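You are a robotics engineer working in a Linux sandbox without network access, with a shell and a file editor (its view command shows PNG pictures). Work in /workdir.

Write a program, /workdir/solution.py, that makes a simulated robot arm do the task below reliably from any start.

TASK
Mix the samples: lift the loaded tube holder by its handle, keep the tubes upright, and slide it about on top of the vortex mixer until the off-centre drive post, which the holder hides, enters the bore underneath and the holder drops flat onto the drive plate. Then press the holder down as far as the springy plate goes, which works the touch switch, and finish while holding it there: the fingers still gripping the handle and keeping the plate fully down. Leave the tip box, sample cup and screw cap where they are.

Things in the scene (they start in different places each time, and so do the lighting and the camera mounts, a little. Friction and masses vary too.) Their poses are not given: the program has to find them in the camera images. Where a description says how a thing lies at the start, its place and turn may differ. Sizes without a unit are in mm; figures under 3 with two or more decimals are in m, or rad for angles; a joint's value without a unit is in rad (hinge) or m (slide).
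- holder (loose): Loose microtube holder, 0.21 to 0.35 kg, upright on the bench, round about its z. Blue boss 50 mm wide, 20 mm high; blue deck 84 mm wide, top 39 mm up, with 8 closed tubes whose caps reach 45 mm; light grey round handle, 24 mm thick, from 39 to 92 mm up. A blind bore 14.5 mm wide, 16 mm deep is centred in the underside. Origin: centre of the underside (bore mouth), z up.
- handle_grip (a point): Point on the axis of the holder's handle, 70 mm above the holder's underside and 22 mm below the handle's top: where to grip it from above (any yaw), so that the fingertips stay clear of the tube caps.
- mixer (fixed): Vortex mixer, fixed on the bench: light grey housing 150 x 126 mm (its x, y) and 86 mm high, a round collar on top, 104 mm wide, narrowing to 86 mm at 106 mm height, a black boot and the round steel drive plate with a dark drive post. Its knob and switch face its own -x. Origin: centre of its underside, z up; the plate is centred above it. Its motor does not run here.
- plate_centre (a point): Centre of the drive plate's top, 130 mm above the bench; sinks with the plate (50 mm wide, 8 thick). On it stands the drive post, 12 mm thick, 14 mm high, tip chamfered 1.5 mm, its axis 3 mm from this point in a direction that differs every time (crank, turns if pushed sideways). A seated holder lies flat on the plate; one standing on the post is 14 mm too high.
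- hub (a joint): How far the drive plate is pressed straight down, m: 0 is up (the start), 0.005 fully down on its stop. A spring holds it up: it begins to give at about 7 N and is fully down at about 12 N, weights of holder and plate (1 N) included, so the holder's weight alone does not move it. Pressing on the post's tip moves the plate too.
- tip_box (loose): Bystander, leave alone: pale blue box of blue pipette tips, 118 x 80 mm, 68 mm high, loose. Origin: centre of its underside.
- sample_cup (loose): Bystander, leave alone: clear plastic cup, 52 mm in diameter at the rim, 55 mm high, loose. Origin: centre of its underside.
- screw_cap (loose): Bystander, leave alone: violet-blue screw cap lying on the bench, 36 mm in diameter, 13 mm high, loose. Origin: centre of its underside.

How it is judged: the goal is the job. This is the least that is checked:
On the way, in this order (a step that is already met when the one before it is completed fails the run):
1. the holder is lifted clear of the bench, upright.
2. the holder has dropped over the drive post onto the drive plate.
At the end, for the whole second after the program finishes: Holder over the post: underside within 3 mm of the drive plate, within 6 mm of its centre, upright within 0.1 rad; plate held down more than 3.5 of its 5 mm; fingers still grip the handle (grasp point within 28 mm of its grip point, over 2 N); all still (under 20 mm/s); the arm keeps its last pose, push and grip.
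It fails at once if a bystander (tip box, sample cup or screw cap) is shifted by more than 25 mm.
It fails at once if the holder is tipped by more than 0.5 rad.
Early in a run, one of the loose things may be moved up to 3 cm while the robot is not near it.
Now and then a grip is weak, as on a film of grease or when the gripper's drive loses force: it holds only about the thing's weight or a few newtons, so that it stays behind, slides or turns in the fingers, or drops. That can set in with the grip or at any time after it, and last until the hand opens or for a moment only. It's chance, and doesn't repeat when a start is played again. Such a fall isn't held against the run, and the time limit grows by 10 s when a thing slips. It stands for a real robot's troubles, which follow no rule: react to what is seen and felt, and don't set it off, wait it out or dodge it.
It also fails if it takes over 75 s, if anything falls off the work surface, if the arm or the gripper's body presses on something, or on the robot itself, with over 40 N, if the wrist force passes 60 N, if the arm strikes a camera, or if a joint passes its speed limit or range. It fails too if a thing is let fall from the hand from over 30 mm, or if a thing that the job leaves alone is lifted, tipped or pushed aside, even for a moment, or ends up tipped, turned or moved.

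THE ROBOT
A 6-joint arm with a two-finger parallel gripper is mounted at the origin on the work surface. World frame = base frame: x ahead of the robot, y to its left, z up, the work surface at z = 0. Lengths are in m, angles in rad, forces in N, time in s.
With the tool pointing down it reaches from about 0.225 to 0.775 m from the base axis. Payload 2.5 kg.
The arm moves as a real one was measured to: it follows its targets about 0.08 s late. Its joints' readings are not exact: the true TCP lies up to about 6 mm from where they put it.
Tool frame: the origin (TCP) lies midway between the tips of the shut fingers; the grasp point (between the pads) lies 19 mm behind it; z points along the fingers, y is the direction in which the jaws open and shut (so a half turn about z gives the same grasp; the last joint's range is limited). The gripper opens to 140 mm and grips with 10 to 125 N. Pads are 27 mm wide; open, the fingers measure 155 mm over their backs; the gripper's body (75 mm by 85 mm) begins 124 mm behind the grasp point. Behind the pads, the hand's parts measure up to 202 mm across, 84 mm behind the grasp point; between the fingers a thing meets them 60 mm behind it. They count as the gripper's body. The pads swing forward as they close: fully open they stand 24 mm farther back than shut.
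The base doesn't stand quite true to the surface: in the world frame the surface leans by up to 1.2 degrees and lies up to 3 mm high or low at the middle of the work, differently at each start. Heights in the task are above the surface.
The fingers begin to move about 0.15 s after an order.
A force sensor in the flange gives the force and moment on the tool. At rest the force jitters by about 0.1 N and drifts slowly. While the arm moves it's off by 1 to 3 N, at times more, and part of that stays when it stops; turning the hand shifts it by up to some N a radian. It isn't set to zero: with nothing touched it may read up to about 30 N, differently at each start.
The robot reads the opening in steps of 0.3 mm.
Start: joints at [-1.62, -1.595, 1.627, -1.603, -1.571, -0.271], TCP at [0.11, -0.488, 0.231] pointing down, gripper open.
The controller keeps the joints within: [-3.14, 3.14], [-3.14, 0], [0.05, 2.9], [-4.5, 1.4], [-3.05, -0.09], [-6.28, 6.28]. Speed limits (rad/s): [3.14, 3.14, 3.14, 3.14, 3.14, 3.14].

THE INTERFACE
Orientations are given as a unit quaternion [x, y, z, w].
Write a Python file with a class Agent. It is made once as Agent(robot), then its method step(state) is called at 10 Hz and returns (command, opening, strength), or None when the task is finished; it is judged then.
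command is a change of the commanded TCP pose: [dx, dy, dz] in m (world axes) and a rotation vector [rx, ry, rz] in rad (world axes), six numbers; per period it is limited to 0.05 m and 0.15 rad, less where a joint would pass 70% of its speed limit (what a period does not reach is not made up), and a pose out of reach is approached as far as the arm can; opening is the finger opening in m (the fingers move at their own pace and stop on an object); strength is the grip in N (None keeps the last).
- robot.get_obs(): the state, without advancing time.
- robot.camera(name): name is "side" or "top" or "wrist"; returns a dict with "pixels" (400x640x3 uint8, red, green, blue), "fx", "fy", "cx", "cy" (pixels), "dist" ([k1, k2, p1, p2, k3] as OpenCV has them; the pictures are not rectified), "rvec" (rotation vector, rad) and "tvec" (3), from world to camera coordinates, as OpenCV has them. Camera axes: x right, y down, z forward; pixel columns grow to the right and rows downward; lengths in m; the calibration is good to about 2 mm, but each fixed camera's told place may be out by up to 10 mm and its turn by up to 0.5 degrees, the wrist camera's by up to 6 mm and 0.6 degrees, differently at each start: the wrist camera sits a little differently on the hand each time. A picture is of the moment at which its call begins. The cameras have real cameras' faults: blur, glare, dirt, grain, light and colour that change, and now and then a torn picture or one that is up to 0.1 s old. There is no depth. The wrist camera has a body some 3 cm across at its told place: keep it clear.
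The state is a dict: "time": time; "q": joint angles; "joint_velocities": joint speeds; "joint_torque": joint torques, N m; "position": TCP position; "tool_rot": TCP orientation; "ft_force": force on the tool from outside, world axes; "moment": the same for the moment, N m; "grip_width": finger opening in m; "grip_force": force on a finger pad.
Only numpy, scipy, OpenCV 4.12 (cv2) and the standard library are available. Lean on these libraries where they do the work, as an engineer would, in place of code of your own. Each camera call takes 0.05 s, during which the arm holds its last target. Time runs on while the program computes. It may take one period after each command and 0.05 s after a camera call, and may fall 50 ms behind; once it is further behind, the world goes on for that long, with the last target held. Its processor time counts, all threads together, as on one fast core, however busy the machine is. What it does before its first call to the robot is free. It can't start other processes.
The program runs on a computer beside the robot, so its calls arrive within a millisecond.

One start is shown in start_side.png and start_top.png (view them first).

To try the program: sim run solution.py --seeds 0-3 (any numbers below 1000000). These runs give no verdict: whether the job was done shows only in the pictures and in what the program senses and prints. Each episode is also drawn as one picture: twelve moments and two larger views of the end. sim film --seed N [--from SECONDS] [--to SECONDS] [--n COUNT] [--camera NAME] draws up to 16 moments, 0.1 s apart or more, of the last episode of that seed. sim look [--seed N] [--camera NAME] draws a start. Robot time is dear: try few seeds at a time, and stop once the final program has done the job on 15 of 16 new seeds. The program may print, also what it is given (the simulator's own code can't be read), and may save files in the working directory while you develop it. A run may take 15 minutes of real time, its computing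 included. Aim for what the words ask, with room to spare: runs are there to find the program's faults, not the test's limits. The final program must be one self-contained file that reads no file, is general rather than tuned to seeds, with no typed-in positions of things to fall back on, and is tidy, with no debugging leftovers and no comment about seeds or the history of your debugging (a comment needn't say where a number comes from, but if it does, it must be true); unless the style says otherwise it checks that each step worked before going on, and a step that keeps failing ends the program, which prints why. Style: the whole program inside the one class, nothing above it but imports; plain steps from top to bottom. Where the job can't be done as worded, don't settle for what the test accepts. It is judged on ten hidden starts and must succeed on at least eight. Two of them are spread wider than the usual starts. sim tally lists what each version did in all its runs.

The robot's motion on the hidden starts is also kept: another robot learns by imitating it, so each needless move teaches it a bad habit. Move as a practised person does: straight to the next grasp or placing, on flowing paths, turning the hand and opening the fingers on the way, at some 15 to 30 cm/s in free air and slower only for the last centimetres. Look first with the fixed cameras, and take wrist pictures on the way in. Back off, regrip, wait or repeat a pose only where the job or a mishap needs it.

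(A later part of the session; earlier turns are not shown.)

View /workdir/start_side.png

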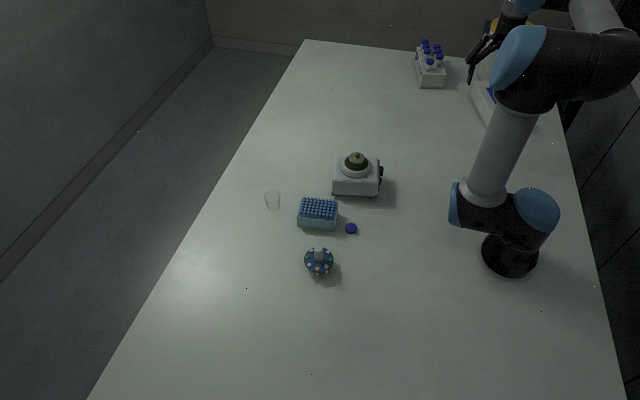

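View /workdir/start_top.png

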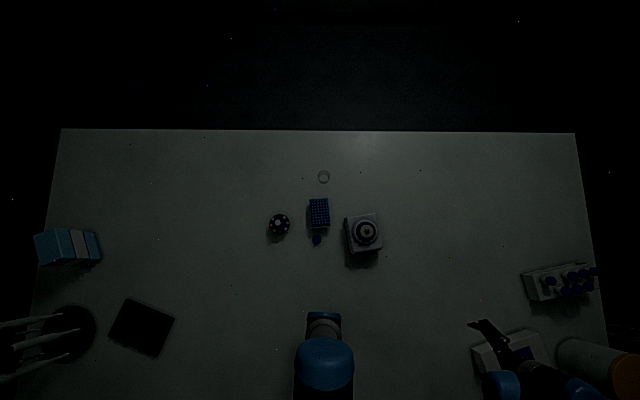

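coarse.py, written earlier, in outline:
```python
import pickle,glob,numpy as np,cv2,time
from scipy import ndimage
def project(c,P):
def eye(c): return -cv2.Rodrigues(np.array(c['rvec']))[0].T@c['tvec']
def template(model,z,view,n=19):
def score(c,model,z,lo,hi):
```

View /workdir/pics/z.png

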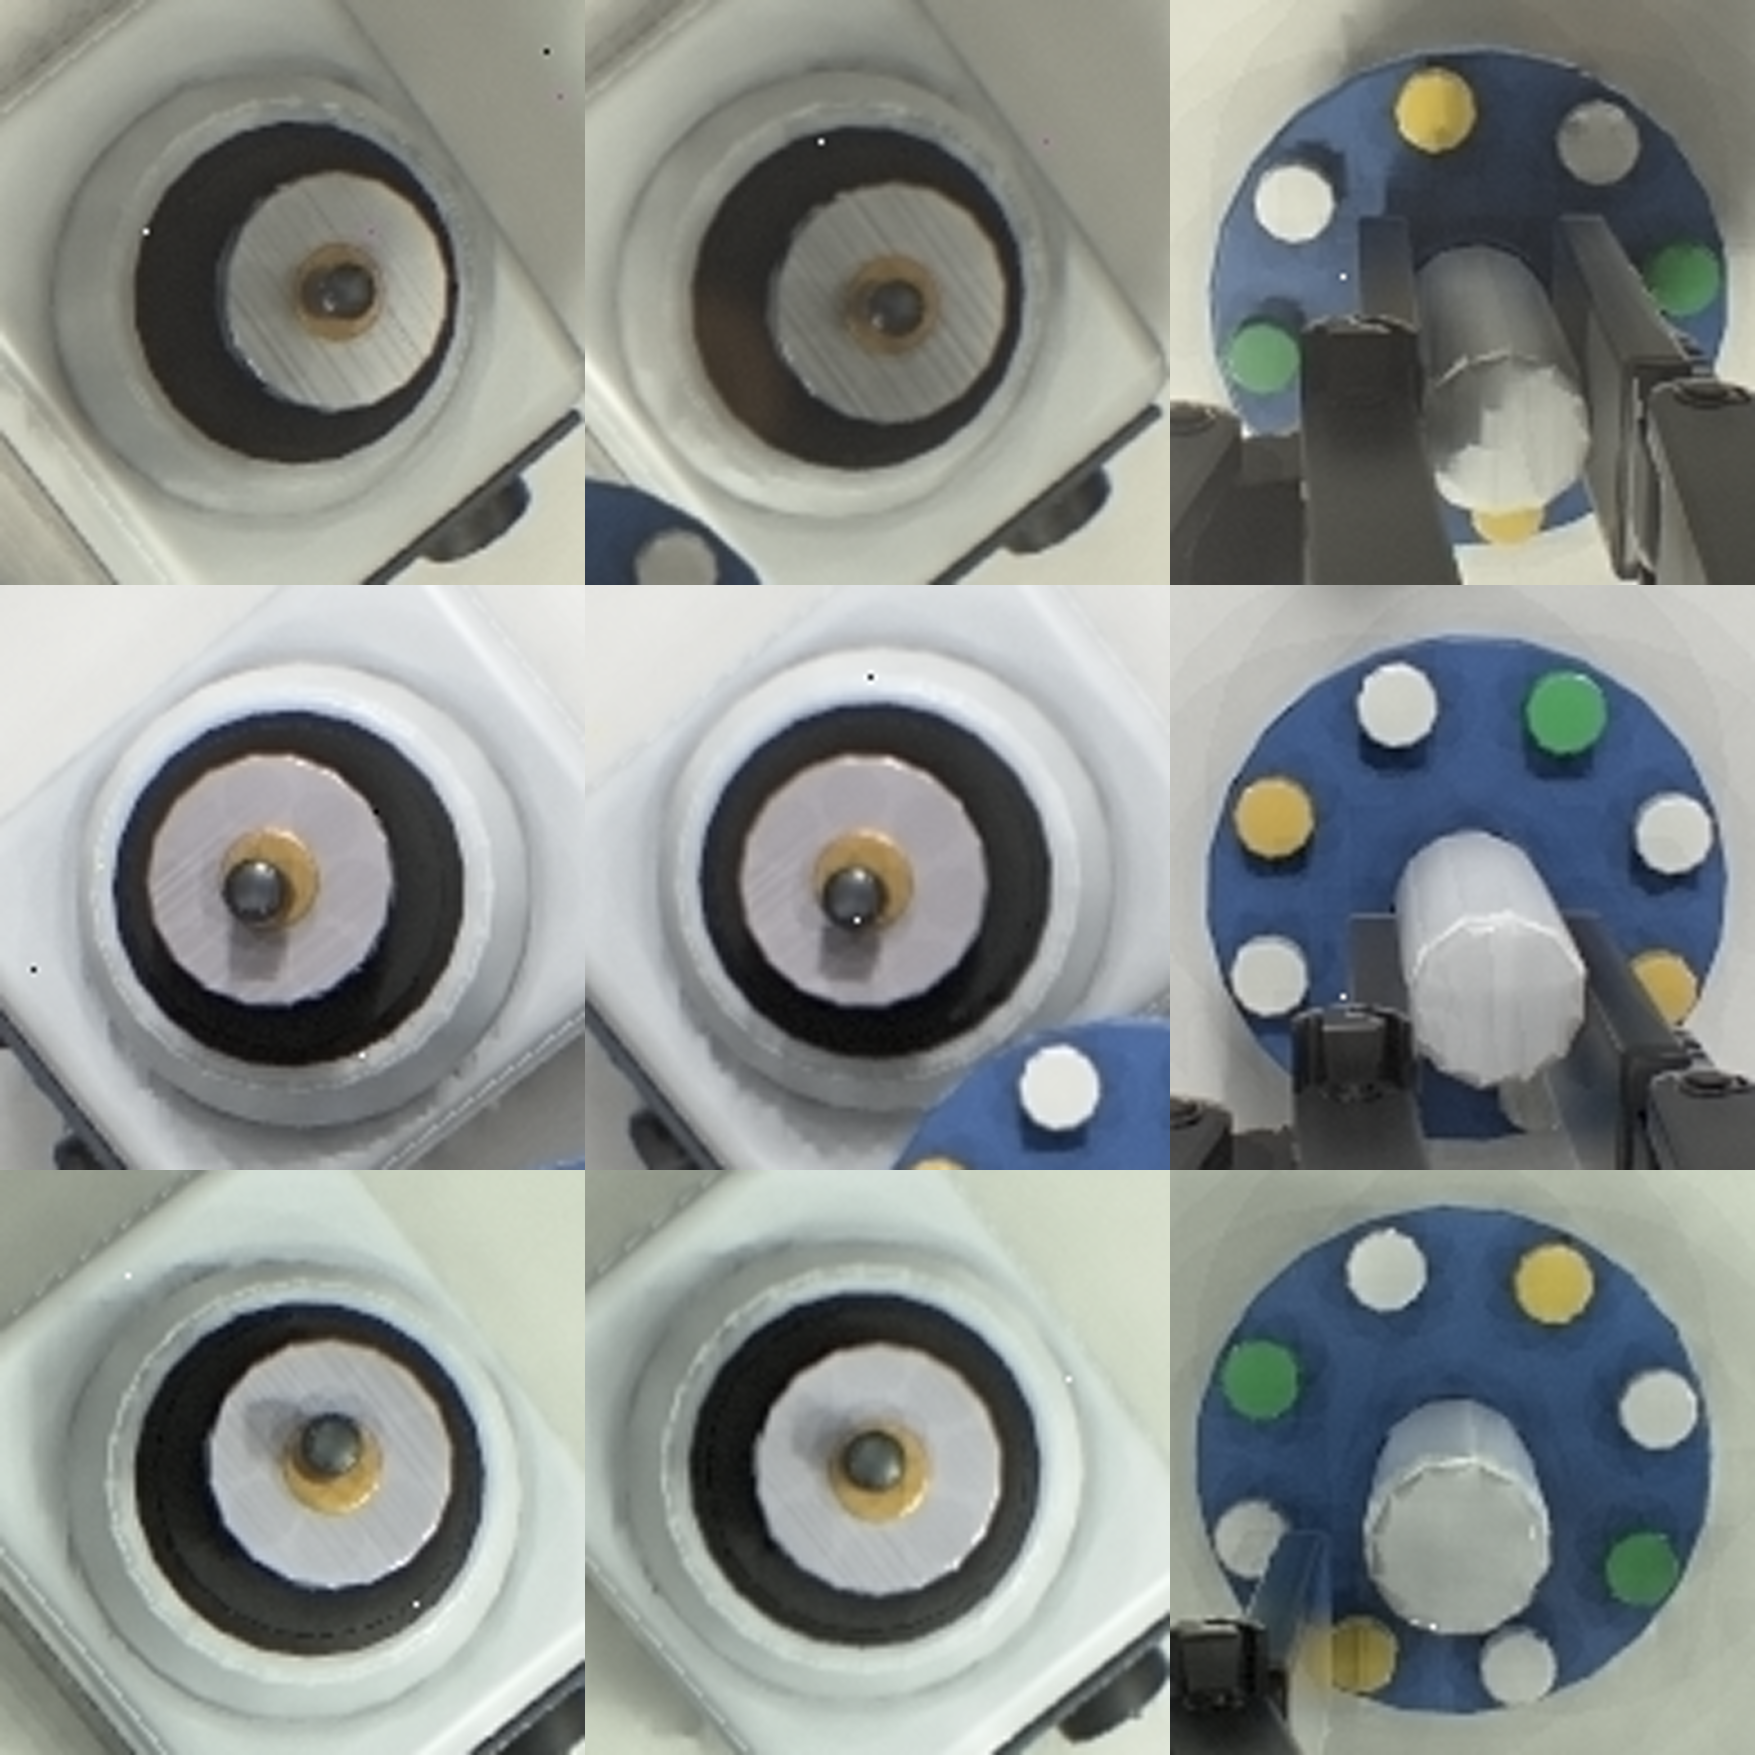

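```bash
cd /workdir; cat > fine.py <<'E'
from coarse import *
from scipy.optimize import least_squares
from scipy.spatial.transform import Rotation as Rot
np.set_printoptions(precision=1,suppress=True,linewidth=200)
A=np.linspace(0,2*np.pi,72,endpoint=False);N=np.stack([np.cos(A),np.sin(A),0*A],1)
def sample(c,P):
    return cv2.remap(c['pixels'].astype(np.float32),project(c,P).astype(np.float32),None,cv2.INTER_LINEAR,borderMode=cv2.BORDER_REPLICATE)
def rim(c,p,r,sign,thick=0):
    p=np.array(p,float);E=eye(c)
    for reach in (.007,.003,.002):
        off=np.arange(-reach,reach+1e-9,.00025)
        P=p+N[:,None]*(r+off)[None,:,None]
        g=sign*ndimage.gaussian_filter1d(sample(c,P)[...,:2].mean(2),2.5,axis=1,order=1,mode='nearest')
        k=g.argmax(1);s=g.max(1);ok=(s>.3*np.percentile(s,75))&(k>0)&(k<len(off)-1)
        ray=P[np.arange(len(N)),k][ok]-E
        drop=thick*(N[ok]@(E-p)>r)
        def res(q):
            X=E+ray*((q[2]-drop-E[2])/ray[:,2])[:,None]
            return (np.hypot(*(X-q)[:,:2].T)-r)*1000
        f=least_squares(res,p,loss='cauchy',f_scale=.4,x_scale=.001,max_nfev=15,ftol=1e-4);p=f.x
    return p,(abs(f.fun)<.7).sum()/len(N)
def post(c,p):
    E=eye(c);sc=[]
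    C=p+.003*N
    drop=(N@(E-p)>.006)[:,None]*[0,0,-.012]+[0,0,.0125]
    v=[sample(c,C[:,None]+(N*r+drop)[None])[...,0] for r in (.0048,.0072)]
    s=np.log((v[1]+10)/(v[0]+10)).mean(1)
    return s.argmax()*5,s.max()
if __name__=='__main__':
  for k in (2,3,4):
    log,pics=pickle.load(open(f'data/p{k}.pkl','rb'));h,m=pics[3][1:3];print(k,h,m)
    for i,(tag,n,st,c) in enumerate(pics):
        if i<8: continue
        t=time.process_time()
        R=Rot.from_quat(st['tool_rot']).as_matrix();out=f'{i} {tag} {st["position"]*1000} '
        if i<20:
            S,xs,ys=score(c,HOLDER,.039,h-.11,h+.11);a,b=np.unravel_index(S.argmax(),S.shape)
            p,q=rim(c,[xs[a],ys[b],.039],.042,1,.005);out+=f'{S.max():.2f} {xs[a]:.3f} {ys[b]:.3f} {p*1000} {q:.2f}'
        elif k!=4:
            g=st['position']-[0,0,.012]
            S,xs,ys=score(c,HOLDER,g[2],g[:2]-.07,g[:2]+.07) if 0 else (None,)*3
            p,q=rim(c,g+R[:,0]*(.01 if k==3 else -.009),.042,1,.005);out+=f'hand {R.T@(p-st["position"])*1000} {q:.2f}'
        if 24<i<36:
            S,xs,ys=score(c,MIXER,.118,m-.09,m+.09);a,b=np.unravel_index(S.argmax(),S.shape)
            p,q=rim(c,[xs[a],ys[b],.13],.025,-1);p2,q2=rim(c,[xs[a],ys[b],.106],.038,1)
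            out+=f' {S.max():.2f} plate {p*1000} {q:.2f} boot {p2*1000} {q2:.2f} post %d %.2f'%post(c,p)
        print(out,round(time.process_time()-t,3))
E
python3 fine.py
```

```text
2 [0.7 0.2] [ 0.5 -0.2]
8 transit [471.4 -24.7 210.9] 0.49 0.664 0.237 [662.1 234.6  35.2] 0.47 0.014
9 transit [562.1  92.  205.7] 0.39 0.661 0.231 [661.4 232.1  37.9] 0.43 0.01
10 transit [629.  178.  201.8] 0.51 0.661 0.228 [661.5 231.4  37.8] 0.78 0.009
11 transit [659.1 216.9 200. ] 0.64 0.661 0.231 [661.5 230.7  37.6] 0.81 0.009
12 down [660.1 218.  191. ] 0.63 0.661 0.231 [661.4 230.6  37.8] 0.88 0.009
13 down [660.1 218.  161.4] 0.61 0.661 0.231 [661.2 230.7  37.9] 0.82 0.009
14 down [660.  218.  127.3] 0.59 0.661 0.231 [661.  230.6  38.3] 0.75 0.009
15 down [659.9 218.  106.5] 0.58 0.661 0.231 [661.  230.7  38.6] 0.78 0.009
16 down [660.1 218.   98. ] 0.58 0.661 0.231 [660.8 230.8  38.3] 0.78 0.009
17 down [660.  218.   76.6] 0.58 0.661 0.231 [660.7 230.8  38.6] 0.72 0.009
18 down [659.9 218.   56.6] 0.56 0.661 0.231 [660.5 230.8  38.6] 0.78 0.01
19 close [660.3 218.   52.6] 0.43 0.652 0.225 [653.7 226.2  38.9] 0.62 0.01
20 close [660.4 218.1  52.6] hand [-10.4   1.2  13.8] 0.62 0.005
21 lift [659.7 218.   84.5] hand [-10.4   1.3  13.8] 0.65 0.005
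22 lift [659.9 218.  164.3] hand [-10.3   1.3  13.6] 0.68 0.005
23 lift [660.  218.  217.9] hand [-10.3   1.3  13.5] 0.68 0.005
24 carry [653.5 198.3 219.5] hand [-10.3   1.3  13.5] 0.68 0.005
25 carry [631.5 129.7 219.7] hand [-10.3   1.3  13.3] 0.68 0.57 plate [ 532.9 -191.8  156.3] 0.28 boot [ 511.  -224.6   94.4] 0.51 post 245 0.15 0.021
26 carry [602.1  38.9 219.7] hand [-10.4   1.4  13.5] 0.68 0.85 plate [ 512.4 -221.7  120.7] 0.53 boot [ 514.3 -219.2  102.6] 0.75 post 35 0.28 0.018
27 carry [575.  -44.4 219.7] hand [-10.4   1.4  13.6] 0.60 0.82 plate [ 511.6 -220.3  119.7] 0.67 boot [ 513.7 -218.3  103. ] 0.86 post 30 0.40 0.017
28 carry [559.9 -90.4 219.7] hand [-10.4   1.4  13.7] 0.57 0.83 plate [ 511.4 -219.   119.5] 0.97 boot [ 513.6 -217.2  103.3] 0.99 post 35 0.45 0.017
29 carry [558.3 -95.3 219.6] hand [-10.3   1.4  13.5] 0.56 0.83 plate [ 511.2 -219.   118.7] 0.97 boot [ 513.6 -217.1  103.1] 1.00 post 35 0.47 0.018
30 carry [ 556.2 -102.   219.3] hand [-10.4   1.5  13.7] 0.53 0.85 plate [ 511.1 -218.8  119.1] 0.97 boot [ 513.4 -217.2  103.2] 1.00 post 35 0.41 0.017
31 carry [ 552.5 -113.3  218.8] hand [-10.4   1.5  13.9] 0.49 0.87 plate [ 511.5 -218.4  120.3] 0.97 boot [ 513.2 -217.3  103.1] 1.00 post 40 0.37 0.016
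32 carry [ 547.8 -127.9  218.2] hand [-10.4   1.5  14. ] 0.53 0.89 plate [ 511.6 -218.1  121.1] 0.92 boot [ 513.1 -217.3  103.4] 1.00 post 35 0.31 0.018
33 carry [ 542.4 -144.4  217.5] hand [-10.4   1.5  13.8] 0.51 0.85 plate [ 511.3 -217.9  120.7] 0.99 boot [ 512.7 -217.4  102.9] 1.00 post 35 0.28 0.018
34 carry [ 536.9 -161.4  216.8] hand [-10.4   1.4  13.6] 0.42 0.69 plate [ 511.4 -217.6  121.6] 0.92 boot [ 512.4 -217.4  102.7] 0.81 post 40 0.22 0.018
35 carry [ 531.7 -177.6  216. ] hand [-10.5   1.4  13.8] 0.50 0.55 plate [ 510.9 -217.5  120.4] 0.67 boot [ 512.2 -217.4  102.3] 0.69 post 45 0.17 0.016
36 carry [ 527.2 -191.5  215.4] hand [-10.6   1.4  14. ] 0.54 0.004
37 carry [ 523.8 -201.8  215. ] hand [-10.5   1.3  13.8] 0.56 0.004
38 carry [ 522.1 -207.2  214.7] hand [-10.4   1.3  13.8] 0.53 0.005
39 hold [ 522.3 -208.1  184.4] hand [-10.6   1.5  13.7] 0.47 0.004
3 [ 0.5 -0.2] [0.5 0.2]
8 transit [ 355.  -274.6  210.7] 0.63 0.508 -0.162 [ 507.4 -161.6   31.7] 0.71 0.012
9 transit [ 416.5 -220.9  205.6] 0.68 0.508 -0.165 [ 507.7 -164.7   34. ] 0.82 0.01
10 transit [ 461.9 -181.4  201.8] 0.69 0.508 -0.168 [ 508.2 -166.2   34.3] 0.88 0.01
11 transit [ 482.4 -163.5  200. ] 0.70 0.508 -0.168 [ 508.5 -166.9   33.6] 0.88 0.01
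12 down [ 483.1 -163.1  191. ] 0.70 0.508 -0.168 [ 508.4 -166.9   33.6] 0.86 0.01
13 down [ 483.1 -163.1  161.4] 0.69 0.508 -0.168 [ 508.3 -166.9   33.9] 0.90 0.01
14 down [ 483.  -163.   127.3] 0.66 0.508 -0.168 [ 508.3 -167.    33.9] 0.89 0.01
15 down [ 482.9 -163.   106.6] 0.64 0.508 -0.168 [ 508.3 -167.    34.2] 0.82 0.01
16 down [ 483.1 -163.    97.9] 0.65 0.508 -0.168 [ 508.2 -166.9   34.3] 0.82 0.01
17 down [ 483.  -163.    76.5] 0.65 0.508 -0.168 [ 508.1 -167.    34.4] 0.79 0.01
18 down [ 482.9 -162.9   56.6] 0.62 0.508 -0.168 [ 508.1 -167.1   34.5] 0.79 0.01
19 close [ 483.3 -163.2   52.5] 0.56 0.490 -0.156 [ 489.6 -155.1   34.6] 0.79 0.01
20 close [ 483.3 -163.2   52.5] hand [10.3  0.9 17.9] 0.79 0.004
21 lift [ 482.8 -162.9   84.8] hand [10.2  0.9 18.2] 0.79 0.004
22 lift [ 483.  -163.   164.5] hand [10.3  0.9 18.2] 0.81 0.004
23 lift [ 483.  -163.   218.1] hand [10.3  0.9 18.2] 0.81 0.004
24 carry [ 482.4 -148.3  219.7] hand [10.3  0.9 18.1] 0.81 0.004
25 carry [480.8 -97.6 219.8] hand [10.3  0.9 18.3] 0.75 0.38 plate [439.9 200.6 123.4] 0.21 boot [443.1 190.5 123. ] 0.29 post 335 0.01 0.021
26 carry [478.5 -30.3 219.8] hand [10.3  0.9 18.4] 0.60 0.73 plate [470.7 196.7 122.7] 0.57 boot [471.7 195.  104.8] 0.61 post 205 0.39 0.017
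27 carry [476.3  31.4 219.8] hand [10.2  0.8 19. ] 0.62 0.83 plate [472.9 193.6 129.8] 0.96 boot [473.3 194.  107.1] 1.00 post 210 0.45 0.017
28 carry [475.   65.5 219.8] hand [10.4  0.7 18.4] 0.58 0.80 plate [473.3 193.5 126.7] 0.94 boot [473.9 193.2 107.1] 1.00 post 205 0.50 0.017
29 carry [474.9  69.7 219.7] hand [10.4  0.8 18.1] 0.58 0.80 plate [473.2 193.6 125.6] 0.99 boot [474.  193.2 107.1] 1.00 post 205 0.57 0.017
30 carry [474.7  76.7 219.4] hand [10.4  0.8 18.1] 0.56 0.80 plate [473.4 193.6 126.4] 1.00 boot [474.1 193.3 107. ] 1.00 post 210 0.50 0.016
31 carry [474.3  88.6 218.9] hand [10.4  0.8 18.2] 0.58 0.80 plate [473.6 193.5 126.8] 1.00 boot [474.2 193.5 106.7] 1.00 post 215 0.48 0.017
32 carry [473.8 104.  218.3] hand [10.5  0.7 18.1] 0.56 0.81 plate [473.9 193.6 126.7] 1.00 boot [474.5 193.6 106.6] 1.00 post 215 0.50 0.016
33 carry [473.2 121.3 217.6] hand [10.4  0.8 18.1] 0.58 0.76 plate [474.1 193.6 126.1] 1.00 boot [474.7 193.8 105.9] 0.82 post 220 0.46 0.016
34 carry [472.6 139.1 216.8] hand [10.3  0.9 18.2] 0.62 0.60 plate [474.4 193.5 125.6] 0.68 boot [475.  193.8 106.2] 0.68 post 215 0.48 0.016
35 carry [472.  156.1 216.1] hand [10.3  0.9 18.2] 0.71 0.46 plate [422.6 101.6 139.7] 0.31 boot [408.8  96.8  95.4] 0.18 post 195 0.00 0.022
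36 carry [471.4 170.7 215.5] hand [10.4  0.9 18.2] 0.58 0.005
37 carry [471.1 181.6 215.1] hand [10.4  0.8 18.1] 0.62 0.004
38 carry [470.9 187.2 214.8] hand [10.4  0.8 18.2] 0.78 0.004
39 hold [471.4 188.3 192.6] hand [ 9.9  0.7 17.9] 0.79 0.004
4 [0.5 0.2] [ 0.6 -0.2]
8 transit [394.6 -44.3 210.8] 0.72 0.565 0.183 [566.2 186.6  31.5] 0.47 0.011
9 transit [466.   67.3 205.7] 0.51 0.568 0.183 [567.5 185.1  31.6] 0.65 0.01
10 transit [518.6 149.7 201.8] 0.66 0.568 0.180 [567.9 182.4  32.5] 0.86 0.009
11 transit [542.3 186.9 200. ] 0.75 0.568 0.183 [568.4 181.2  33.9] 0.94 0.009
12 down [543.1 188.  191. ] 0.75 0.568 0.183 [568.2 181.1  33.9] 0.97 0.01
13 down [543.1 188.  161.4] 0.75 0.568 0.180 [567.9 181.   33.7] 0.97 0.009
14 down [543.  188.  127.3] 0.75 0.568 0.180 [567.7 180.7  34.4] 0.90 0.009
15 down [542.9 188.  106.6] 0.74 0.568 0.180 [567.4 180.6  34.5] 0.92 0.009
16 down [543.1 188.   98. ] 0.73 0.568 0.180 [567.3 180.5  34.8] 0.92 0.01
17 down [543.  188.   76.6] 0.70 0.568 0.180 [567.1 180.4  35.2] 0.88 0.009
18 down [542.9 188.   56.6] 0.66 0.568 0.180 [566.9 180.2  35.1] 0.89 0.009
19 close [543. 188.  52.] 0.58 0.562 0.156 [562.5 158.2  35.1] 0.88 0.009
20 close [543. 188.  52.]  0.0
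21 lift [542.9 188.   85. ]  0.0
22 lift [543.1 188.  164.7]  0.0
23 lift [543.1 188.  218.3]  0.0
24 carry [545.1 171.2 220. ]  0.0
25 carry [552.5 113.2 220. ]  0.48 plate [ 667.1 -156.1  210.8] 0.19 boot [ 675.9 -245.7  106.1] 0.35 post 85 0.09 0.017
26 carry [562.2  36.  220.1]  0.50 plate [665.1 -99.  197.5] 0.29 boot [ 673.1 -127.4  106.1] 0.35 post 0 -0.00 0.016
27 carry [571.  -34.9 220. ]  0.72 plate [ 604.  -201.7  128.6] 0.99 boot [ 604.  -201.6  107.1] 0.92 post 345 0.48 0.013
28 carry [575.7 -74.1 219.9]  0.82 plate [ 602.7 -201.3  126.5] 1.00 boot [ 602.9 -200.7  106.9] 1.00 post 345 0.54 0.012
29 carry [576.3 -78.5 220. ]  0.82 plate [ 602.4 -201.5  124.8] 1.00 boot [ 602.8 -200.5  106.9] 1.00 post 345 0.58 0.012
30 carry [577.2 -85.5 219.7]  0.81 plate [ 602.4 -201.5  125.8] 1.00 boot [ 602.7 -200.7  107.3] 1.00 post 345 0.58 0.013
31 carry [578.7 -97.3 219.2]  0.81 plate [ 602.1 -201.2  126.8] 0.99 boot [ 602.4 -200.9  106.9] 1.00 post 345 0.58 0.013
32 carry [ 580.6 -112.5  218.5]  0.81 plate [ 601.7 -201.3  126.7] 1.00 boot [ 602.  -201.1  106.9] 0.99 post 345 0.58 0.012
33 carry [ 582.7 -129.7  217.8]  0.81 plate [ 601.3 -201.3  126.7] 1.00 boot [ 601.5 -201.1  106.9] 1.00 post 350 0.54 0.012
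34 carry [ 585.  -147.5  217.1]  0.80 plate [ 600.7 -201.1  126.4] 1.00 boot [ 601.  -201.1  107. ] 1.00 post 355 0.57 0.012
35 carry [ 587.1 -164.3  216.4]  0.79 plate [ 600.1 -201.   125.8] 0.99 boot [ 600.5 -201.1  106.9] 1.00 post 0 0.50 0.013
36 carry [ 588.9 -178.9  215.7]  0.0
37 carry [ 590.2 -189.7  215.3]  0.0
38 carry [ 590.9 -195.3  215. ]  0.0
39 hold [ 591. -196.  152.]  0.0
```

```bash
cd /workdir; cat > c2.py <<'E'
from coarse import *
import coarse
def run(H,name):
  out=[];sec=[]
  for k in range(12):
    d=pickle.load(open(f'data/s{k}.pkl','rb'));Ss=[]
    for n in ('side','top'):
        S,xs,ys=score(d[n],H,.039,(.15,-.55),(.85,.55));Ss.append(S)
    C=sum(cv2.dilate(S,np.ones((7,7))) for S in Ss)/2
    i,j=np.unravel_index(cv2.GaussianBlur(C,(0,0),2).argmax(),C.shape)
    C2=C.copy();C2[max(i-20,0):i+20,max(j-20,0):j+20]=0
    a,b=np.unravel_index(C2.argmax(),C.shape)
    out.append('%.2f/%.2f'%(C[i,j],C2.max()));sec.append('%.2f,%.2f'%(xs[a],ys[b]))
  print(name,*out);print('   ',*sec)
run(HOLDER,'old')
for cb,cl in ((.35,.6),(.45,.5),(.3,.4)):
  for hb in (1,1.3):
    run([(0,0,0,0,1,0),(0,.02,.025,.025,0.3,.3),(.033,.039,.042,.042,0.1,1),(.042,.042,.039,.039,cb,cl),(.042,.042,.028,.028,0,1),(.039,.092,.012,.012,hb,0)],(cb,cl,hb))
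E
python3 c2.py
```

```text
old 0.56/0.52 0.70/0.45 0.60/0.54 0.69/0.52 0.67/0.51 0.66/0.53 0.67/0.43 0.67/0.56 0.63/0.37 0.64/0.50 0.67/0.53 0.63/0.48
    0.61,-0.05 0.57,0.04 0.57,-0.05 0.60,-0.03 0.60,-0.03 0.54,-0.04 0.56,-0.06 0.71,-0.17 0.41,-0.03 0.59,-0.05 0.59,-0.05 0.56,-0.02
(0.35, 0.6, 1) 0.59/0.53 0.74/0.45 0.64/0.55 0.73/0.53 0.71/0.51 0.70/0.54 0.72/0.43 0.72/0.55 0.67/0.38 0.70/0.51 0.73/0.54 0.67/0.50
    0.61,-0.05 0.54,0.03 0.57,-0.05 0.60,-0.03 0.60,-0.03 0.57,-0.03 0.56,-0.06 0.71,-0.17 0.40,-0.03 0.60,-0.05 0.59,-0.05 0.56,-0.02
(0.35, 0.6, 1.3) 0.59/0.51 0.73/0.43 0.63/0.52 0.72/0.50 0.72/0.49 0.70/0.52 0.72/0.41 0.71/0.53 0.67/0.37 0.70/0.49 0.73/0.52 0.66/0.47
    0.61,-0.05 0.57,0.04 0.57,-0.05 0.60,-0.03 0.60,-0.03 0.57,-0.03 0.56,-0.06 0.71,-0.17 0.40,-0.03 0.60,-0.05 0.59,-0.05 0.56,-0.02
(0.45, 0.5, 1) 0.59/0.53 0.74/0.45 0.64/0.54 0.73/0.53 0.72/0.51 0.71/0.54 0.72/0.42 0.73/0.55 0.68/0.38 0.70/0.50 0.73/0.54 0.67/0.49
    0.61,-0.05 0.54,0.03 0.57,-0.05 0.60,-0.03 0.60,-0.03 0.57,-0.03 0.56,-0.06 0.71,-0.17 0.40,-0.03 0.60,-0.05 0.59,-0.05 0.56,-0.02
(0.45, 0.5, 1.3) 0.58/0.50 0.74/0.43 0.63/0.52 0.73/0.50 0.72/0.49 0.71/0.52 0.72/0.40 0.72/0.53 0.68/0.37 0.71/0.49 0.74/0.52 0.66/0.47
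    0.61,-0.05 0.57,0.04 0.57,-0.05 0.60,-0.03 0.60,-0.03 0.57,-0.03 0.56,-0.06 0.71,-0.17 0.40,-0.03 0.60,-0.05 0.59,-0.05 0.56,-0.02
(0.3, 0.4, 1) 0.59/0.52 0.74/0.45 0.64/0.54 0.73/0.53 0.71/0.51 0.71/0.53 0.71/0.42 0.72/0.55 0.68/0.38 0.70/0.50 0.73/0.53 0.67/0.49
    0.61,-0.05 0.54,0.03 0.57,-0.05 0.60,-0.03 0.60,-0.03 0.57,-0.03 0.56,-0.06 0.71,-0.17 0.40,-0.03 0.60,-0.05 0.59,-0.05 0.56,-0.02
(0.3, 0.4, 1.3) 0.58/0.50 0.74/0.43 0.63/0.52 0.73/0.50 0.71/0.49 0.71/0.51 0.72/0.40 0.72/0.53 0.68/0.37 0.71/0.48 0.73/0.51 0.66/0.47
    0.61,-0.05 0.57,0.04 0.57,-0.05 0.60,-0.03 0.60,-0.03 0.57,-0.03 0.56,-0.06 0.71,-0.17 0.41,-0.03 0.60,-0.05 0.59,-0.05 0.56,-0.02
```

```bash
cd /workdir; cat > c3.py <<'E'
from coarse import *
H=[(0,0,0,0,1,0),(0,.02,.025,.025,0.3,.3),(.033,.039,.042,.042,0.1,1),(.042,.042,.039,.039,.4,.55),(.042,.042,.028,.028,0,1),(.039,.092,.012,.012,1.2,0)]
def score(c,model,z,lo,hi,radii):
    xs=np.arange(lo[0],hi[0],CELL);ys=np.arange(lo[1],hi[1],CELL)
    P=np.stack(np.meshgrid(xs,ys,[z],indexing='ij'),-1)[:,:,0]
    uv=project(c,P).astype(np.float32)
    im=cv2.remap(c['pixels'],uv,None,cv2.INTER_LINEAR,borderMode=cv2.BORDER_REPLICATE).astype(np.float32)
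    im=cv2.GaussianBlur(im,(0,0),.8)
    im/=np.median(im[::4,::4].reshape(-1,3),0)
    L=np.log(im.mean(2)+.1);B=np.log((im[...,2]+.1)/(im[...,0]+.1))
    d=np.append((np.array(lo)+hi)/2,z)-eye(c)
    T,M=template(model,z,d[:2]/-d[2])
    g=np.arange(-19,20)*CELL;RR=np.hypot(*np.meshgrid(g,g))
    def ncc(F,t,floor,r):
        M=(RR<r).astype(np.float32)
        m=M/M.sum();t=(t-(t*m).sum());t=t*m/np.sqrt((t*t*m).sum())
        var=cv2.filter2D(F*F,-1,m)-cv2.filter2D(F,-1,m)**2
        return cv2.filter2D(F,-1,t)/np.sqrt(np.maximum(var,0)+floor**2)
    return np.min([(ncc(L,T[...,0],.08,r)+ncc(B,T[...,1],.05,r))/2 for r in radii],0),xs,ys
for radii in ((.057,),(.057,.03),(.057,.04),(.057,.025)):
  out=[];sec=[]
  for k in range(12):
    d=pickle.load(open(f'data/s{k}.pkl','rb'));Ss=[]
    for n in ('side','top'):
        S,xs,ys=score(d[n],H,.039,(.15,-.55),(.85,.55),radii);Ss.append(S)
    C=sum(cv2.dilate(S,np.ones((7,7))) for S in Ss)/2
    i,j=np.unravel_index(cv2.GaussianBlur(C,(0,0),2).argmax(),C.shape)
    C2=C.copy();C2[max(i-20,0):i+20,max(j-20,0):j+20]=0
    a,b=np.unravel_index(C2.argmax(),C.shape)
    out.append('%.2f/%.2f'%(C[i,j],C2.max()));sec.append('%.2f,%.2f'%(xs[i],ys[j]))
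  print(radii,*out);print('   ',*sec)
E
python3 c3.py
```

```text
(0.057,) 0.59/0.51 0.74/0.44 0.64/0.53 0.73/0.51 0.72/0.50 0.71/0.53 0.72/0.41 0.72/0.54 0.68/0.38 0.70/0.49 0.73/0.52 0.66/0.48
    0.55,0.36 0.59,-0.15 0.66,0.22 0.48,-0.16 0.54,0.19 0.66,-0.24 0.61,0.12 0.55,-0.07 0.50,0.16 0.69,-0.15 0.49,0.12 0.42,0.31
(0.057, 0.03) 0.57/0.28 0.74/0.28 0.63/0.27 0.73/0.27 0.70/0.28 0.69/0.30 0.72/0.26 0.72/0.28 0.68/0.26 0.68/0.29 0.73/0.26 0.63/0.26
    0.55,0.37 0.59,-0.15 0.66,0.22 0.48,-0.16 0.54,0.19 0.67,-0.24 0.61,0.12 0.55,-0.07 0.50,0.16 0.69,-0.16 0.49,0.12 0.41,0.32
(0.057, 0.04) 0.50/0.27 0.65/0.27 0.58/0.26 0.62/0.27 0.60/0.25 0.60/0.28 0.61/0.21 0.62/0.26 0.55/0.24 0.61/0.31 0.65/0.24 0.53/0.23
    0.55,0.37 0.59,-0.15 0.66,0.22 0.48,-0.16 0.54,0.19 0.67,-0.24 0.61,0.12 0.55,-0.07 0.50,0.16 0.69,-0.16 0.49,0.12 0.41,0.32
(0.057, 0.025) 0.58/0.32 0.74/0.32 0.63/0.29 0.73/0.30 0.72/0.32 0.70/0.33 0.72/0.28 0.72/0.33 0.68/0.31 0.68/0.33 0.73/0.31 0.64/0.29
    0.55,0.37 0.59,-0.15 0.66,0.22 0.48,-0.16 0.54,0.19 0.66,-0.24 0.61,0.12 0.55,-0.07 0.50,0.16 0.69,-0.16 0.49,0.12 0.41,0.32
```

```bash
cd /workdir; cat > solution.py <<'E'
import cv2
import numpy as np
from scipy import ndimage, optimize
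from scipy.spatial.transform import Rotation


class Agent:
    """Sets the tube holder on the vortex mixer's drive post and holds it pressed down.

    The job is a generator that yields one command per period; each of its steps
    returns whether it worked. Units are m, rad, N and s.
    """

    # The holder, with heights from its underside.
    DECK_RADIUS = 0.0418
    DECK_HEIGHT = 0.039
    DECK_SKIRT = 0.005
    TIPS_OVER_DECK = 0.012      # TCP above the deck when the grasp point is at the grip point

    # The mixer, with heights from the bench.
    BOOT_RADIUS = 0.0382
    BOOT_HEIGHT = 0.106
    PLATE_RADIUS = 0.025
    PLATE_HEIGHT = 0.130
    POST_LENGTH = 0.014
    POST_RADIUS = 0.006
    CRANK = 0.003

    # How they look, as cones from the bottom up: (z0, z1, r0, r1, brightness, blueness).
    HOLDER_LOOK = ((0.000, 0.020, 0.025, 0.025, 0.3, 0.3),      # boss
                   (0.033, 0.039, 0.042, 0.042, 0.1, 1.0),      # deck
                   (0.042, 0.042, 0.039, 0.039, 0.4, 0.55),     # ring of caps
                   (0.042, 0.042, 0.028, 0.028, 0.0, 1.0),      # deck inside that ring
                   (0.039, 0.092, 0.012, 0.012, 1.2, 0.0))      # handle
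    MIXER_LOOK = ((0.106, 0.122, 0.038, 0.027, 0.0, 0.0),       # boot
                  (0.122, 0.130, 0.025, 0.025, 0.6, 0.0),       # plate
                  (0.130, 0.144, 0.006, 0.006, 0.1, 0.0))       # post
    CELL = 0.003                # grid on which pictures are searched
    BEARINGS = np.linspace(0, 2 * np.pi, 72, endpoint=False)
    RING = np.column_stack([np.cos(BEARINGS), np.sin(BEARINGS), 0 * BEARINGS])
    UP = np.array([0.0, 0.0, 1.0])

    # Motion and forces.
    PERIOD = 0.1
    LAG = 0.75                  # share of the last command that the arm has still to follow
    SPEED = 0.28
    ACCELERATION = 0.6
    TRAVEL_HEIGHT = 0.23
    OPENING = 0.064
    STRENGTH = 60.0
    TOUCH_FORCE = 4.0
    SLIDE_FORCE = 7.5
    PRESS_FORCE = 20.0
    STIFFNESS = 14000.0         # N/m, of the arm on a hard stop
    TRIES = 4

    def __init__(self, robot):
        self.robot = robot
        self.opening = self.OPENING
        self.last = np.zeros(6)
        self.deck = None        # centre of the deck's top, where the holder last stood
        self.hang = None        # the same point in the tool frame, while it is held
        self.tip = None         # centre of the post's tip
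        self.tip_sightings = []
        self.free_force = None  # force reading with the holder hanging free
        self.job = self.do_job()

    def step(self, state):
        self.state = state
        self.position = np.array(state["position"])
        self.rotation = Rotation.from_quat(state["tool_rot"])
        self.target = self.position + self.LAG * self.last[:3]
        command = next(self.job, None)
        if command is None:
            return None
        self.last = command
        return command, self.opening, self.STRENGTH

    # ------------------------------------------------------------------ the job

    def do_job(self):
        for _ in range(self.TRIES):
            if not self.survey():
                yield from self.wait(0.3)
                continue
            if ((yield from self.reach()) and (yield from self.grip())
                    and (yield from self.carry()) and (yield from self.seat())
                    and (yield from self.press())):
                self.report("done: the holder is seated and the plate is held down")
                return
            return
        self.report("giving up: the step above keeps failing")

    def survey(self):
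        """Find the holder and the mixer roughly, with both fixed cameras."""
        pictures = [self.robot.camera(name) for name in ("side", "top")]
        middle, reach = np.array([0.5, 0.0]), np.array([0.36, 0.6])
        holder, holder_score = self.find(pictures, self.HOLDER_LOOK, self.DECK_HEIGHT, middle, reach)
        mixer, mixer_score = self.find(pictures, self.MIXER_LOOK, self.BOOT_HEIGHT, middle, reach)
        if min(holder_score, mixer_score) < 0.35:
            return self.report("the fixed cameras do not show both the holder and the mixer")
        self.deck = holder
        if not self.tip_sightings:
            self.tip = np.append(mixer[:2], self.PLATE_HEIGHT + self.POST_LENGTH)
        return True

    def reach(self):
        """Sweep in and down around the handle, correcting the aim with wrist pictures."""
        self.opening = self.OPENING
        yaw = self.grip_yaw()
        sightings = []
        for tick in range(80):
            goal = self.deck + self.TIPS_OVER_DECK * self.UP
            away = np.linalg.norm((goal - self.target)[:2])
            above = self.target[2] - goal[2]
            sure = len(sightings) > 1 and np.linalg.norm(sightings[-1] - sightings[-2]) < 0.004
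            if sure and away < 0.002 and above < 0.002:
                return True
            if tick % 2 == 0 and away < 0.13 and (above > 0.05 or not sure):
                deck = self.see_deck(self.robot.camera("wrist"), self.deck)
                if deck is not None:
                    sightings.append(deck)
                    self.deck = np.median(sightings[-3:], axis=0)
            funnel = np.clip(6 * (away - 0.003), 0, 0.06) if sure else 0.08
            goal[2] = min(goal[2] + funnel + 0.5 * away, self.TRAVEL_HEIGHT)
            yield self.steer(goal, self.SPEED if above > 0.07 else 0.14, yaw)
        return self.report("the wrist camera does not show the holder standing upright")

    def grip_yaw(self):
        """The yaw that turns the wrist least yet lets its camera lead the way to the mixer."""
        way = self.tip - self.deck
        heading = np.arctan2(way[1], way[0])
        hand = self.rotation.apply([1, 0, 0])
        swing = np.arctan2(self.deck[1], self.deck[0]) - np.arctan2(self.position[1], self.position[0])
        easy = np.arctan2(hand[1], hand[0]) + swing
        return heading + np.clip(np.angle(np.exp(1j * (easy - heading))), -0.6, 0.6)

    def grip(self):
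        """Close on the handle and see how the holder sits in the hand."""
        self.opening = 0.0
        for _ in range(10):
            yield np.zeros(6)
            if self.firm():
                self.hang = self.rotation.inv().apply(self.deck - self.position)
                self.hang[1] = 0.0
                return self.see_hang(self.robot.camera("wrist")) or self.report("no holder in the hand")
        return self.report("the fingers got no firm hold of the handle")

    def carry(self):
        """Lift, swing over to the mixer and stop just over the post, measuring it on the way."""
        floor = self.bore()[2]
        viewpoint = 0.08 * self.rotation.apply([1, 0, 0])
        for tick in range(80):
            if not self.firm():
                return self.report("the grip gave way while carrying")
            distance = np.linalg.norm((self.tip - self.bore())[:2])
            near = 0.06 < distance < 0.17
            if near or tick in (2, 5):
                picture = self.robot.camera("wrist")
                self.see_hang(picture)
                if near:
                    self.see_tip(picture)
            sure = len(self.tip_sightings) >= 3
            offset = self.position - self.bore()
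            goal = self.tip + offset - (0 if sure else viewpoint)
            away = np.linalg.norm((goal - self.target)[:2])
            clearance = self.target[2] - goal[2]
            if sure and away < 0.002 and clearance < 0.010:
                return True
            goal[2] += 0.006 + min(0.25 * away, 0.02) if sure else 0.026
            if self.target[2] - offset[2] < floor + 0.05 or (distance < 0.18 and clearance < 0):
                goal[:2] = self.target[:2]
            yield self.steer(goal, 0.22 if distance < 0.2 else self.SPEED)
        return self.report("the wrist camera does not show the drive post")

    def seat(self):
        """Lower the holder; if it lands on the post, slide it about until the bore takes the post."""
        free = []
        for _ in range(30):
            if self.depth() < -0.004 or not free:
                free.append(self.state["ft_force"])
                self.free_force = np.median(free, axis=0)
            if self.load()[2] > self.TOUCH_FORCE:
                break
            if self.depth() > 0.006:
                move = self.yield_sideways()
            else:
                move = 0.5 * (self.tip - self.bore() - self.LAG * self.last[:3])[:2]
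            yield self.shift(move, -0.0025 if self.depth() < -0.004 else -0.002)
        else:
            return self.report("the holder met nothing on the way down")
        self.see_hang(self.robot.camera("wrist"))
        if self.depth() > 0.009:
            return True

        self.report("the holder stands on the post: sliding it about")
        angle, spot = 0.0, np.zeros(2)
        while angle < 7 * np.pi:
            load = self.load()[2]
            if self.depth() > 0.009:
                return True
            if load < 0.4 * self.SLIDE_FORCE:
                yield self.shift(self.yield_sideways(), -0.0015)
                continue
            angle += min(0.0012 / max(np.linalg.norm(spot), 1e-4), 0.8)
            ahead = 0.0028 * angle / (2 * np.pi) * np.array([np.cos(angle), np.sin(angle)])
            yield self.shift(ahead - spot, np.clip(0.0001 * (load - self.SLIDE_FORCE), -0.0005, 0.0005))
            spot = ahead
        return self.report("the post did not enter the bore")

    def press(self):
        """Push the plate to its stop, and make sure that it stays there."""
        steady = 0
        for _ in range(40):
            missing = self.PRESS_FORCE - self.load()[2]
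            steady = steady + 1 if abs(missing) < 2.5 else 0
            if steady >= 3:
                self.see_hang(self.robot.camera("wrist"))
                return self.depth() > 0.014 and self.firm() or self.report("not seated")
            push = 0.0 if steady else np.clip(missing / self.STIFFNESS, -0.001, 0.001)
            yield self.shift(self.yield_sideways(), -push)
        return self.report("the push does not build up")

    def report(self, message):
        """Print a message; returns False, so that a failing step can return its report."""
        print(f"{self.state['time']:5.1f} s  {message}")
        return False

    # ------------------------------------------------------------------ feeling

    def firm(self):
        return 0.017 < self.state["grip_width"] < 0.028 and self.state["grip_force"] > 0.6 * self.STRENGTH

    def load(self):
        """The force of the mixer on the holder."""
        return self.state["ft_force"] - self.free_force

    def bore(self):
        """Where the mouth of the held holder's bore is."""
        return self.position + self.rotation.apply(self.hang) - self.DECK_HEIGHT * self.UP

    def depth(self):
        """How far the holder's underside is below the tip of the unpressed post."""
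        return self.tip[2] - self.bore()[2]

    # ------------------------------------------------------------------- moving

    def steer(self, goal, speed, yaw=None):
        """One period of a smooth move to goal; a turn to yaw ends before the move does."""
        gain = self.ACCELERATION * self.PERIOD ** 2
        gap = goal - self.target
        wanted = np.zeros(3)
        for axes in (slice(0, 2), slice(2, 3)):
            length = np.linalg.norm(gap[axes])
            wanted[axes] = self.limit(gap[axes], np.sqrt(2 * gain * length + gain ** 2 / 4) - gain / 2)
        change = self.limit(wanted, speed * self.PERIOD) - self.last[:3]
        move = self.last[:3] + self.limit(change, 1.4 * gain)
        turn = np.zeros(3)
        if yaw is not None:
            down = Rotation.from_euler("xz", [np.pi, yaw])
            left = (down * self.rotation.inv()).as_rotvec() - self.LAG * self.last[3:]
            periods = max((np.linalg.norm(gap[:2]) - 0.05) / (speed * self.PERIOD), 1.5)
            turn = self.limit(self.last[3:] + self.limit(left / periods - self.last[3:], 0.04), 0.14)
        return np.concatenate([move, turn])

    def yield_sideways(self):
        """A small move that gives way to a sideways force on the holder."""
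        force = self.load()[:2]
        return self.limit(0.00005 * (force - self.limit(force, 3.0)), 0.0006)

    def wait(self, seconds):
        for _ in range(round(seconds / self.PERIOD)):
            yield np.zeros(6)

    @staticmethod
    def shift(sideways, up):
        return np.array([*sideways, up, 0.0, 0.0, 0.0])

    @staticmethod
    def limit(vector, length):
        return vector * min(1.0, length / max(np.linalg.norm(vector), 1e-12))

    # ------------------------------------------------------------------- seeing

    def see_deck(self, picture, guess):
        """The centre of the deck's top, sought around guess; None if it is not seen."""
        rough, _ = self.find([picture], self.HOLDER_LOOK, guess[2], guess[:2], 0.13, self.DECK_HEIGHT)
        deck, share = self.fit_rim(picture, rough, self.DECK_RADIUS, 1, self.DECK_SKIRT)
        return deck if share > 0.5 else None

    def see_hang(self, picture):
        """Update how the holder sits in the hand; returns whether it was seen there."""
        guess = self.position + self.rotation.apply(self.hang)
        deck, share = self.fit_rim(picture, guess, self.DECK_RADIUS, 1, self.DECK_SKIRT)
        if share > 0.4:
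            self.hang = self.rotation.inv().apply(deck - self.position)
        return share > 0.4

    def see_tip(self, picture):
        """Update the place of the post's tip, if the picture shows it well."""
        rough, _ = self.find([picture], self.MIXER_LOOK, self.BOOT_HEIGHT, self.tip[:2], 0.1)
        boot, boot_share = self.fit_rim(picture, rough, self.BOOT_RADIUS, 1)
        level = boot + (self.PLATE_HEIGHT - self.BOOT_HEIGHT) * self.UP
        plate, plate_share = self.fit_rim(picture, level, self.PLATE_RADIUS, -1)
        if boot_share < 0.6 or plate_share < 0.6:
            return
        # The larger rim gives the better height; the plate's rim gives the line of sight.
        eye = self.eye(picture)
        plate = eye + (plate - eye) * (level[2] - eye[2]) / (plate[2] - eye[2])
        # Of the places the crank allows, take the one whose outline is darkest inside.
        feet = plate + self.CRANK * self.RING
        rise = np.where(self.RING @ (eye - plate) > self.POST_RADIUS, 0.0005, 0.0125)[:, None] * self.UP
        inside, outside = (
            np.log(self.sample(picture, feet[:, None] + radius * self.RING + rise)[..., 0] + 10).mean(axis=1)
            for radius in (0.8 * self.POST_RADIUS, 1.2 * self.POST_RADIUS))
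        self.tip_sightings.append(feet[np.argmax(outside - inside)] + self.POST_LENGTH * self.UP)
        self.tip = np.median(self.tip_sightings[-3:], axis=0)

    def find(self, pictures, look, height, middle, reach, own_height=None):
        """Best match of a look on the level plane at height, within reach of middle, and its score."""
        xs, ys = (np.arange(low, high, self.CELL) for low, high in zip(middle - reach, middle + reach))
        plane = np.stack(np.meshgrid(xs, ys, [height], indexing="ij"), axis=-1)[:, :, 0]
        scores = 0.0
        for picture in pictures:
            view = cv2.GaussianBlur(self.sample(picture, plane), (0, 0), 0.8)
            view /= np.median(view[::4, ::4], axis=(0, 1)) + 1
            layers = (np.log(view.mean(axis=2) + 0.1), np.log((view[..., 2] + 0.1) / (view[..., 0] + 0.1)))
            sight = np.append(middle, height) - self.eye(picture)
            pattern, radius = self.draw(look, own_height or height, -sight[:2] / sight[2])
            # Both the whole thing and its middle have to match.
            score = np.min([np.mean([self.correlate(layer, part, radius < size)
                                     for layer, part in zip(layers, pattern) if part.any()], axis=0)
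                            for size in (0.057, 0.032)], axis=0)
            # Several cameras may disagree by their calibration errors.
            scores += ndimage.maximum_filter(score, 7 if len(pictures) > 1 else 1) / len(pictures)
        best = np.unravel_index(np.argmax(cv2.GaussianBlur(scores, (0, 0), len(pictures))), scores.shape)
        return plane[best], scores[best]

    def draw(self, look, height, slant):
        """A look as seen at a slant, laid on the plane at height; also each cell's radius."""
        x, y = np.mgrid[-19:20, -19:20] * self.CELL
        pattern = np.full((*x.shape, 2), (1.0, 0.0), np.float32)
        for z0, z1, r0, r1, *colour in look:
            for z, radius in np.linspace((z0 - height, r0), (z1 - height, r1), 10):
                pattern[np.hypot(x - slant[0] * z, y - slant[1] * z) < radius] = colour
        return cv2.split(cv2.GaussianBlur(pattern, (0, 0), 0.8)), np.hypot(x, y)

    @staticmethod
    def correlate(layer, pattern, mask):
        """Normalised correlation within mask, damped where the layer has little contrast."""
        weight = mask / mask.sum()
        pattern = pattern - np.sum(pattern * weight)
        kernel = pattern * weight / np.sqrt(np.sum(pattern ** 2 * weight))
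        variance = cv2.filter2D(layer ** 2, -1, weight) - cv2.filter2D(layer, -1, weight) ** 2
        return cv2.filter2D(layer, -1, kernel) / np.sqrt(np.maximum(variance, 0) + 0.06 ** 2)

    def fit_rim(self, picture, centre, radius, sign, skirt=0.0):
        """Fit a level circle of known radius to an edge that brightens outward (sign 1) or darkens.

        On the camera's side the edge lies lower by skirt. Returns the centre and the
        share of the rim that lies on the edge.
        """
        eye = self.eye(picture)
        for reach in (0.007, 0.003, 0.002):
            radii = radius + np.arange(-reach, reach, 0.00025)
            spokes = centre + self.RING[:, None] * radii[:, None]
            shade = self.sample(picture, spokes)[..., :2].mean(axis=2)
            slope = sign * ndimage.gaussian_filter1d(shade, 2.5, order=1, mode="nearest")
            at, strength = slope.argmax(axis=1), slope.max(axis=1)
            good = (strength > 0.3 * np.percentile(strength, 75)) & (at > 0) & (at < len(radii) - 1)
            if good.sum() < 12:
                return centre, 0.0
            rays = spokes[good, at[good]] - eye
            drop = skirt * (self.RING[good] @ (eye - centre) > radius)

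            def misses(point):
                hits = eye + rays * ((point[2] - drop - eye[2]) / rays[:, 2])[:, None]
                return 1000 * (np.linalg.norm((hits - point)[:, :2], axis=1) - radius)

            fit = optimize.least_squares(misses, centre, loss="cauchy", f_scale=0.4,
                                         x_scale=0.001, ftol=1e-4, max_nfev=15)
            centre = fit.x
        return centre, np.sum(np.abs(fit.fun) < 0.7) / len(self.RING)

    @staticmethod
    def eye(picture):
        return -Rotation.from_rotvec(picture["rvec"]).inv().apply(picture["tvec"])

    @staticmethod
    def sample(picture, points):
        """The picture's colours at a grid of world points."""
        local = points @ Rotation.from_rotvec(picture["rvec"]).as_matrix().T + picture["tvec"]
        x, y = local[..., 0] / local[..., 2], local[..., 1] / local[..., 2]
        k1, k2, p1, p2, k3 = picture["dist"]
        r2 = x * x + y * y
        radial = 1 + r2 * (k1 + r2 * (k2 + r2 * k3))
        u = picture["fx"] * (x * radial + 2 * p1 * x * y + p2 * (r2 + 2 * x * x)) + picture["cx"]
        v = picture["fy"] * (y * radial + 2 * p2 * x * y + p1 * (r2 + 2 * y * y)) + picture["cy"]
        return cv2.remap(picture["pixels"].astype(np.float32), u.astype(np.float32), v.astype(np.float32),
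                         cv2.INTER_LINEAR, borderMode=cv2.BORDER_REPLICATE)
E
cat > devtail.py <<'E'

import pickle, time, os
Base = Agent
class Cam:
    def __init__(s, r, a): s.r=r; s.a=a
    def camera(s, n):
        c=s.r.camera(n); s.a.pics.append((s.a.state['time'],n,s.a.state,c)); return c
    def get_obs(s): return s.r.get_obs()
class Agent(Base):
    def __init__(s, robot):
        s.pics=[]; s.log=[]; s.ev=[]; s.fn='data/run_%d.pkl'%time.time_ns(); s.slow=0
        Base.__init__(s, Cam(robot, s))
    def phase(s):
        g=s.job; n=[]
        while g is not None: n.append(g.gi_code.co_name); g=g.gi_yieldfrom
        return '/'.join(n[1:])
    def step(s, st):
        c=Base.step(s, st)
        s.log.append(dict(st=st,c=c,ph=s.phase(),deck=s.deck,hang=s.hang,tip=s.tip,free=s.free_force))
        if c is None:
            print(s.fn,'hang',None if s.hang is None else (s.hang*1000).round(1))
            if s.free_force is not None: print('depth %.1f'%(s.depth()*1000),'load',s.load().round(1),'off',((s.bore()-s.tip)[:2]*1000).round(1))
            pickle.dump((s.log,s.pics,s.ev),open(s.fn,'wb'))
        return c
    def fit_rim(s,p,c,r,*a):
        o=Base.fit_rim(s,p,c,r,*a); s.ev.append((s.state['time'],'rim',r,o[0],o[1])); return o
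    def find(s,*a):
        o=Base.find(s,*a); s.ev.append((s.state['time'],'find',len(a[1]),o[0],o[1])); return o
    def see_tip(s,p):
        n=len(s.tip_sightings); o=Base.see_tip(s,p)
        if len(s.tip_sightings)>n: s.ev.append((s.state['time'],'tip',0,s.tip_sightings[-1],np.linalg.norm((s.tip-s.bore())[:2])))
        return o
E
cat > dev.sh <<'E'
#!/bin/bash
# usage: dev.sh seeds [extra]
cat solution.py devtail.py $2 > dev.py
sim run dev.py --seeds $1 > out.txt; grep -v -e drawn -e '^  printed' out.txt | sed 's/peaks (.*): //'
python3 - <<'P'
import re,os
for blk in re.split(r'(?m)^seed ',open('out.txt').read())[1:]:
    m=re.search(r'data/run_\d+\.pkl',blk)
    if m: os.rename(m.group(0),'data/r%s.pkl'%re.match(r'\d+',blk).group(0))
P
grep drawn out.txt | head -1
E
chmod +x dev.sh
cat > show.py <<'E'
import pickle,sys,numpy as np
from scipy.spatial.transform import Rotation as Rot
np.set_printoptions(precision=1,suppress=True,linewidth=220,floatmode='fixed')
log,pics,ev=pickle.load(open(f'data/r{sys.argv[1]}.pkl','rb'))
a,b=map(float,sys.argv[2:4]) if len(sys.argv)>2 else (0,99)
f0=log[0]['st']['ft_force']
for l in log:
    s=l['st'];t=s['time']
    if not a<=t<=b: continue
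    x=Rot.from_quat(s['tool_rot']).apply([1,0,0])
    print('%.2f'%t,l['ph'],s['position']*1000,'yaw %.0f'%np.degrees(np.arctan2(x[1],x[0])),None if l['c'] is None else l['c'][0][:3]*1000,'F',s['ft_force']-(f0 if l['free'] is None else l['free']),'w %.1f %.0f'%(s['grip_width']*1000,s['grip_force']),'' if l['hang'] is None else l['hang']*1000)
    for e in ev:
        if e[0]==t and e[1]!='find' or e[0]==t==0: print('        ',e[1],e[2],e[3]*1000,'%.3f'%e[4])
E
./dev.sh 0-3
```

```text
seed 0: ran (12.71 s, 0.16 s of it while the program computed)
  {'wrist_N': 18.56, 'joint_speed': 0.29}
      8.9 s  the holder stands on the post: sliding it about
     11.4 s  done: the holder is seated and the plate is held down
    data/run_1799213810553631565.pkl hang [ 0.6  1.5 11.4]
    depth 19.3 load [-5.4  3.3 18.4] off [-1.7 -0.8]
seed 1: ran (10.51 s, 0.16 s of it while the program computed)
  {'wrist_N': 18.29, 'joint_speed': 0.26}
      7.1 s  the holder stands on the post: sliding it about
      9.2 s  done: the holder is seated and the plate is held down
    data/run_1799213810523204033.pkl hang [-0.2 -3.8 12.4]
    depth 19.6 load [-2.5 -2.3 21.2] off [1.1 0.4]
seed 2: ran (11.75 s, 0.15 s of it while the program computed)
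  {'wrist_N': 19.32, 'joint_speed': 0.24}
      8.3 s  the holder stands on the post: sliding it about
     10.4 s  done: the holder is seated and the plate is held down
    data/run_1799213810366225881.pkl hang [ 0.2  1.5 13.1]
    depth 20.3 load [-5.   3.1 19.3] off [-0.5  0. ]
seed 3: ran (9.47 s, 0.17 s of it while the program computed)
  {'wrist_N': 18.68, 'joint_speed': 0.28}
      8.1 s  done: the holder is seated and the plate is held down
    data/run_1799213810420133159.pkl hang [-0.6  0.5 12.4]
    depth 20.1 load [-3.7 -3.  20.2] off [ 0.6 -0.4]
4 run
seed 0 drawn, picture: /workdir/pics/film_20_0.png
```

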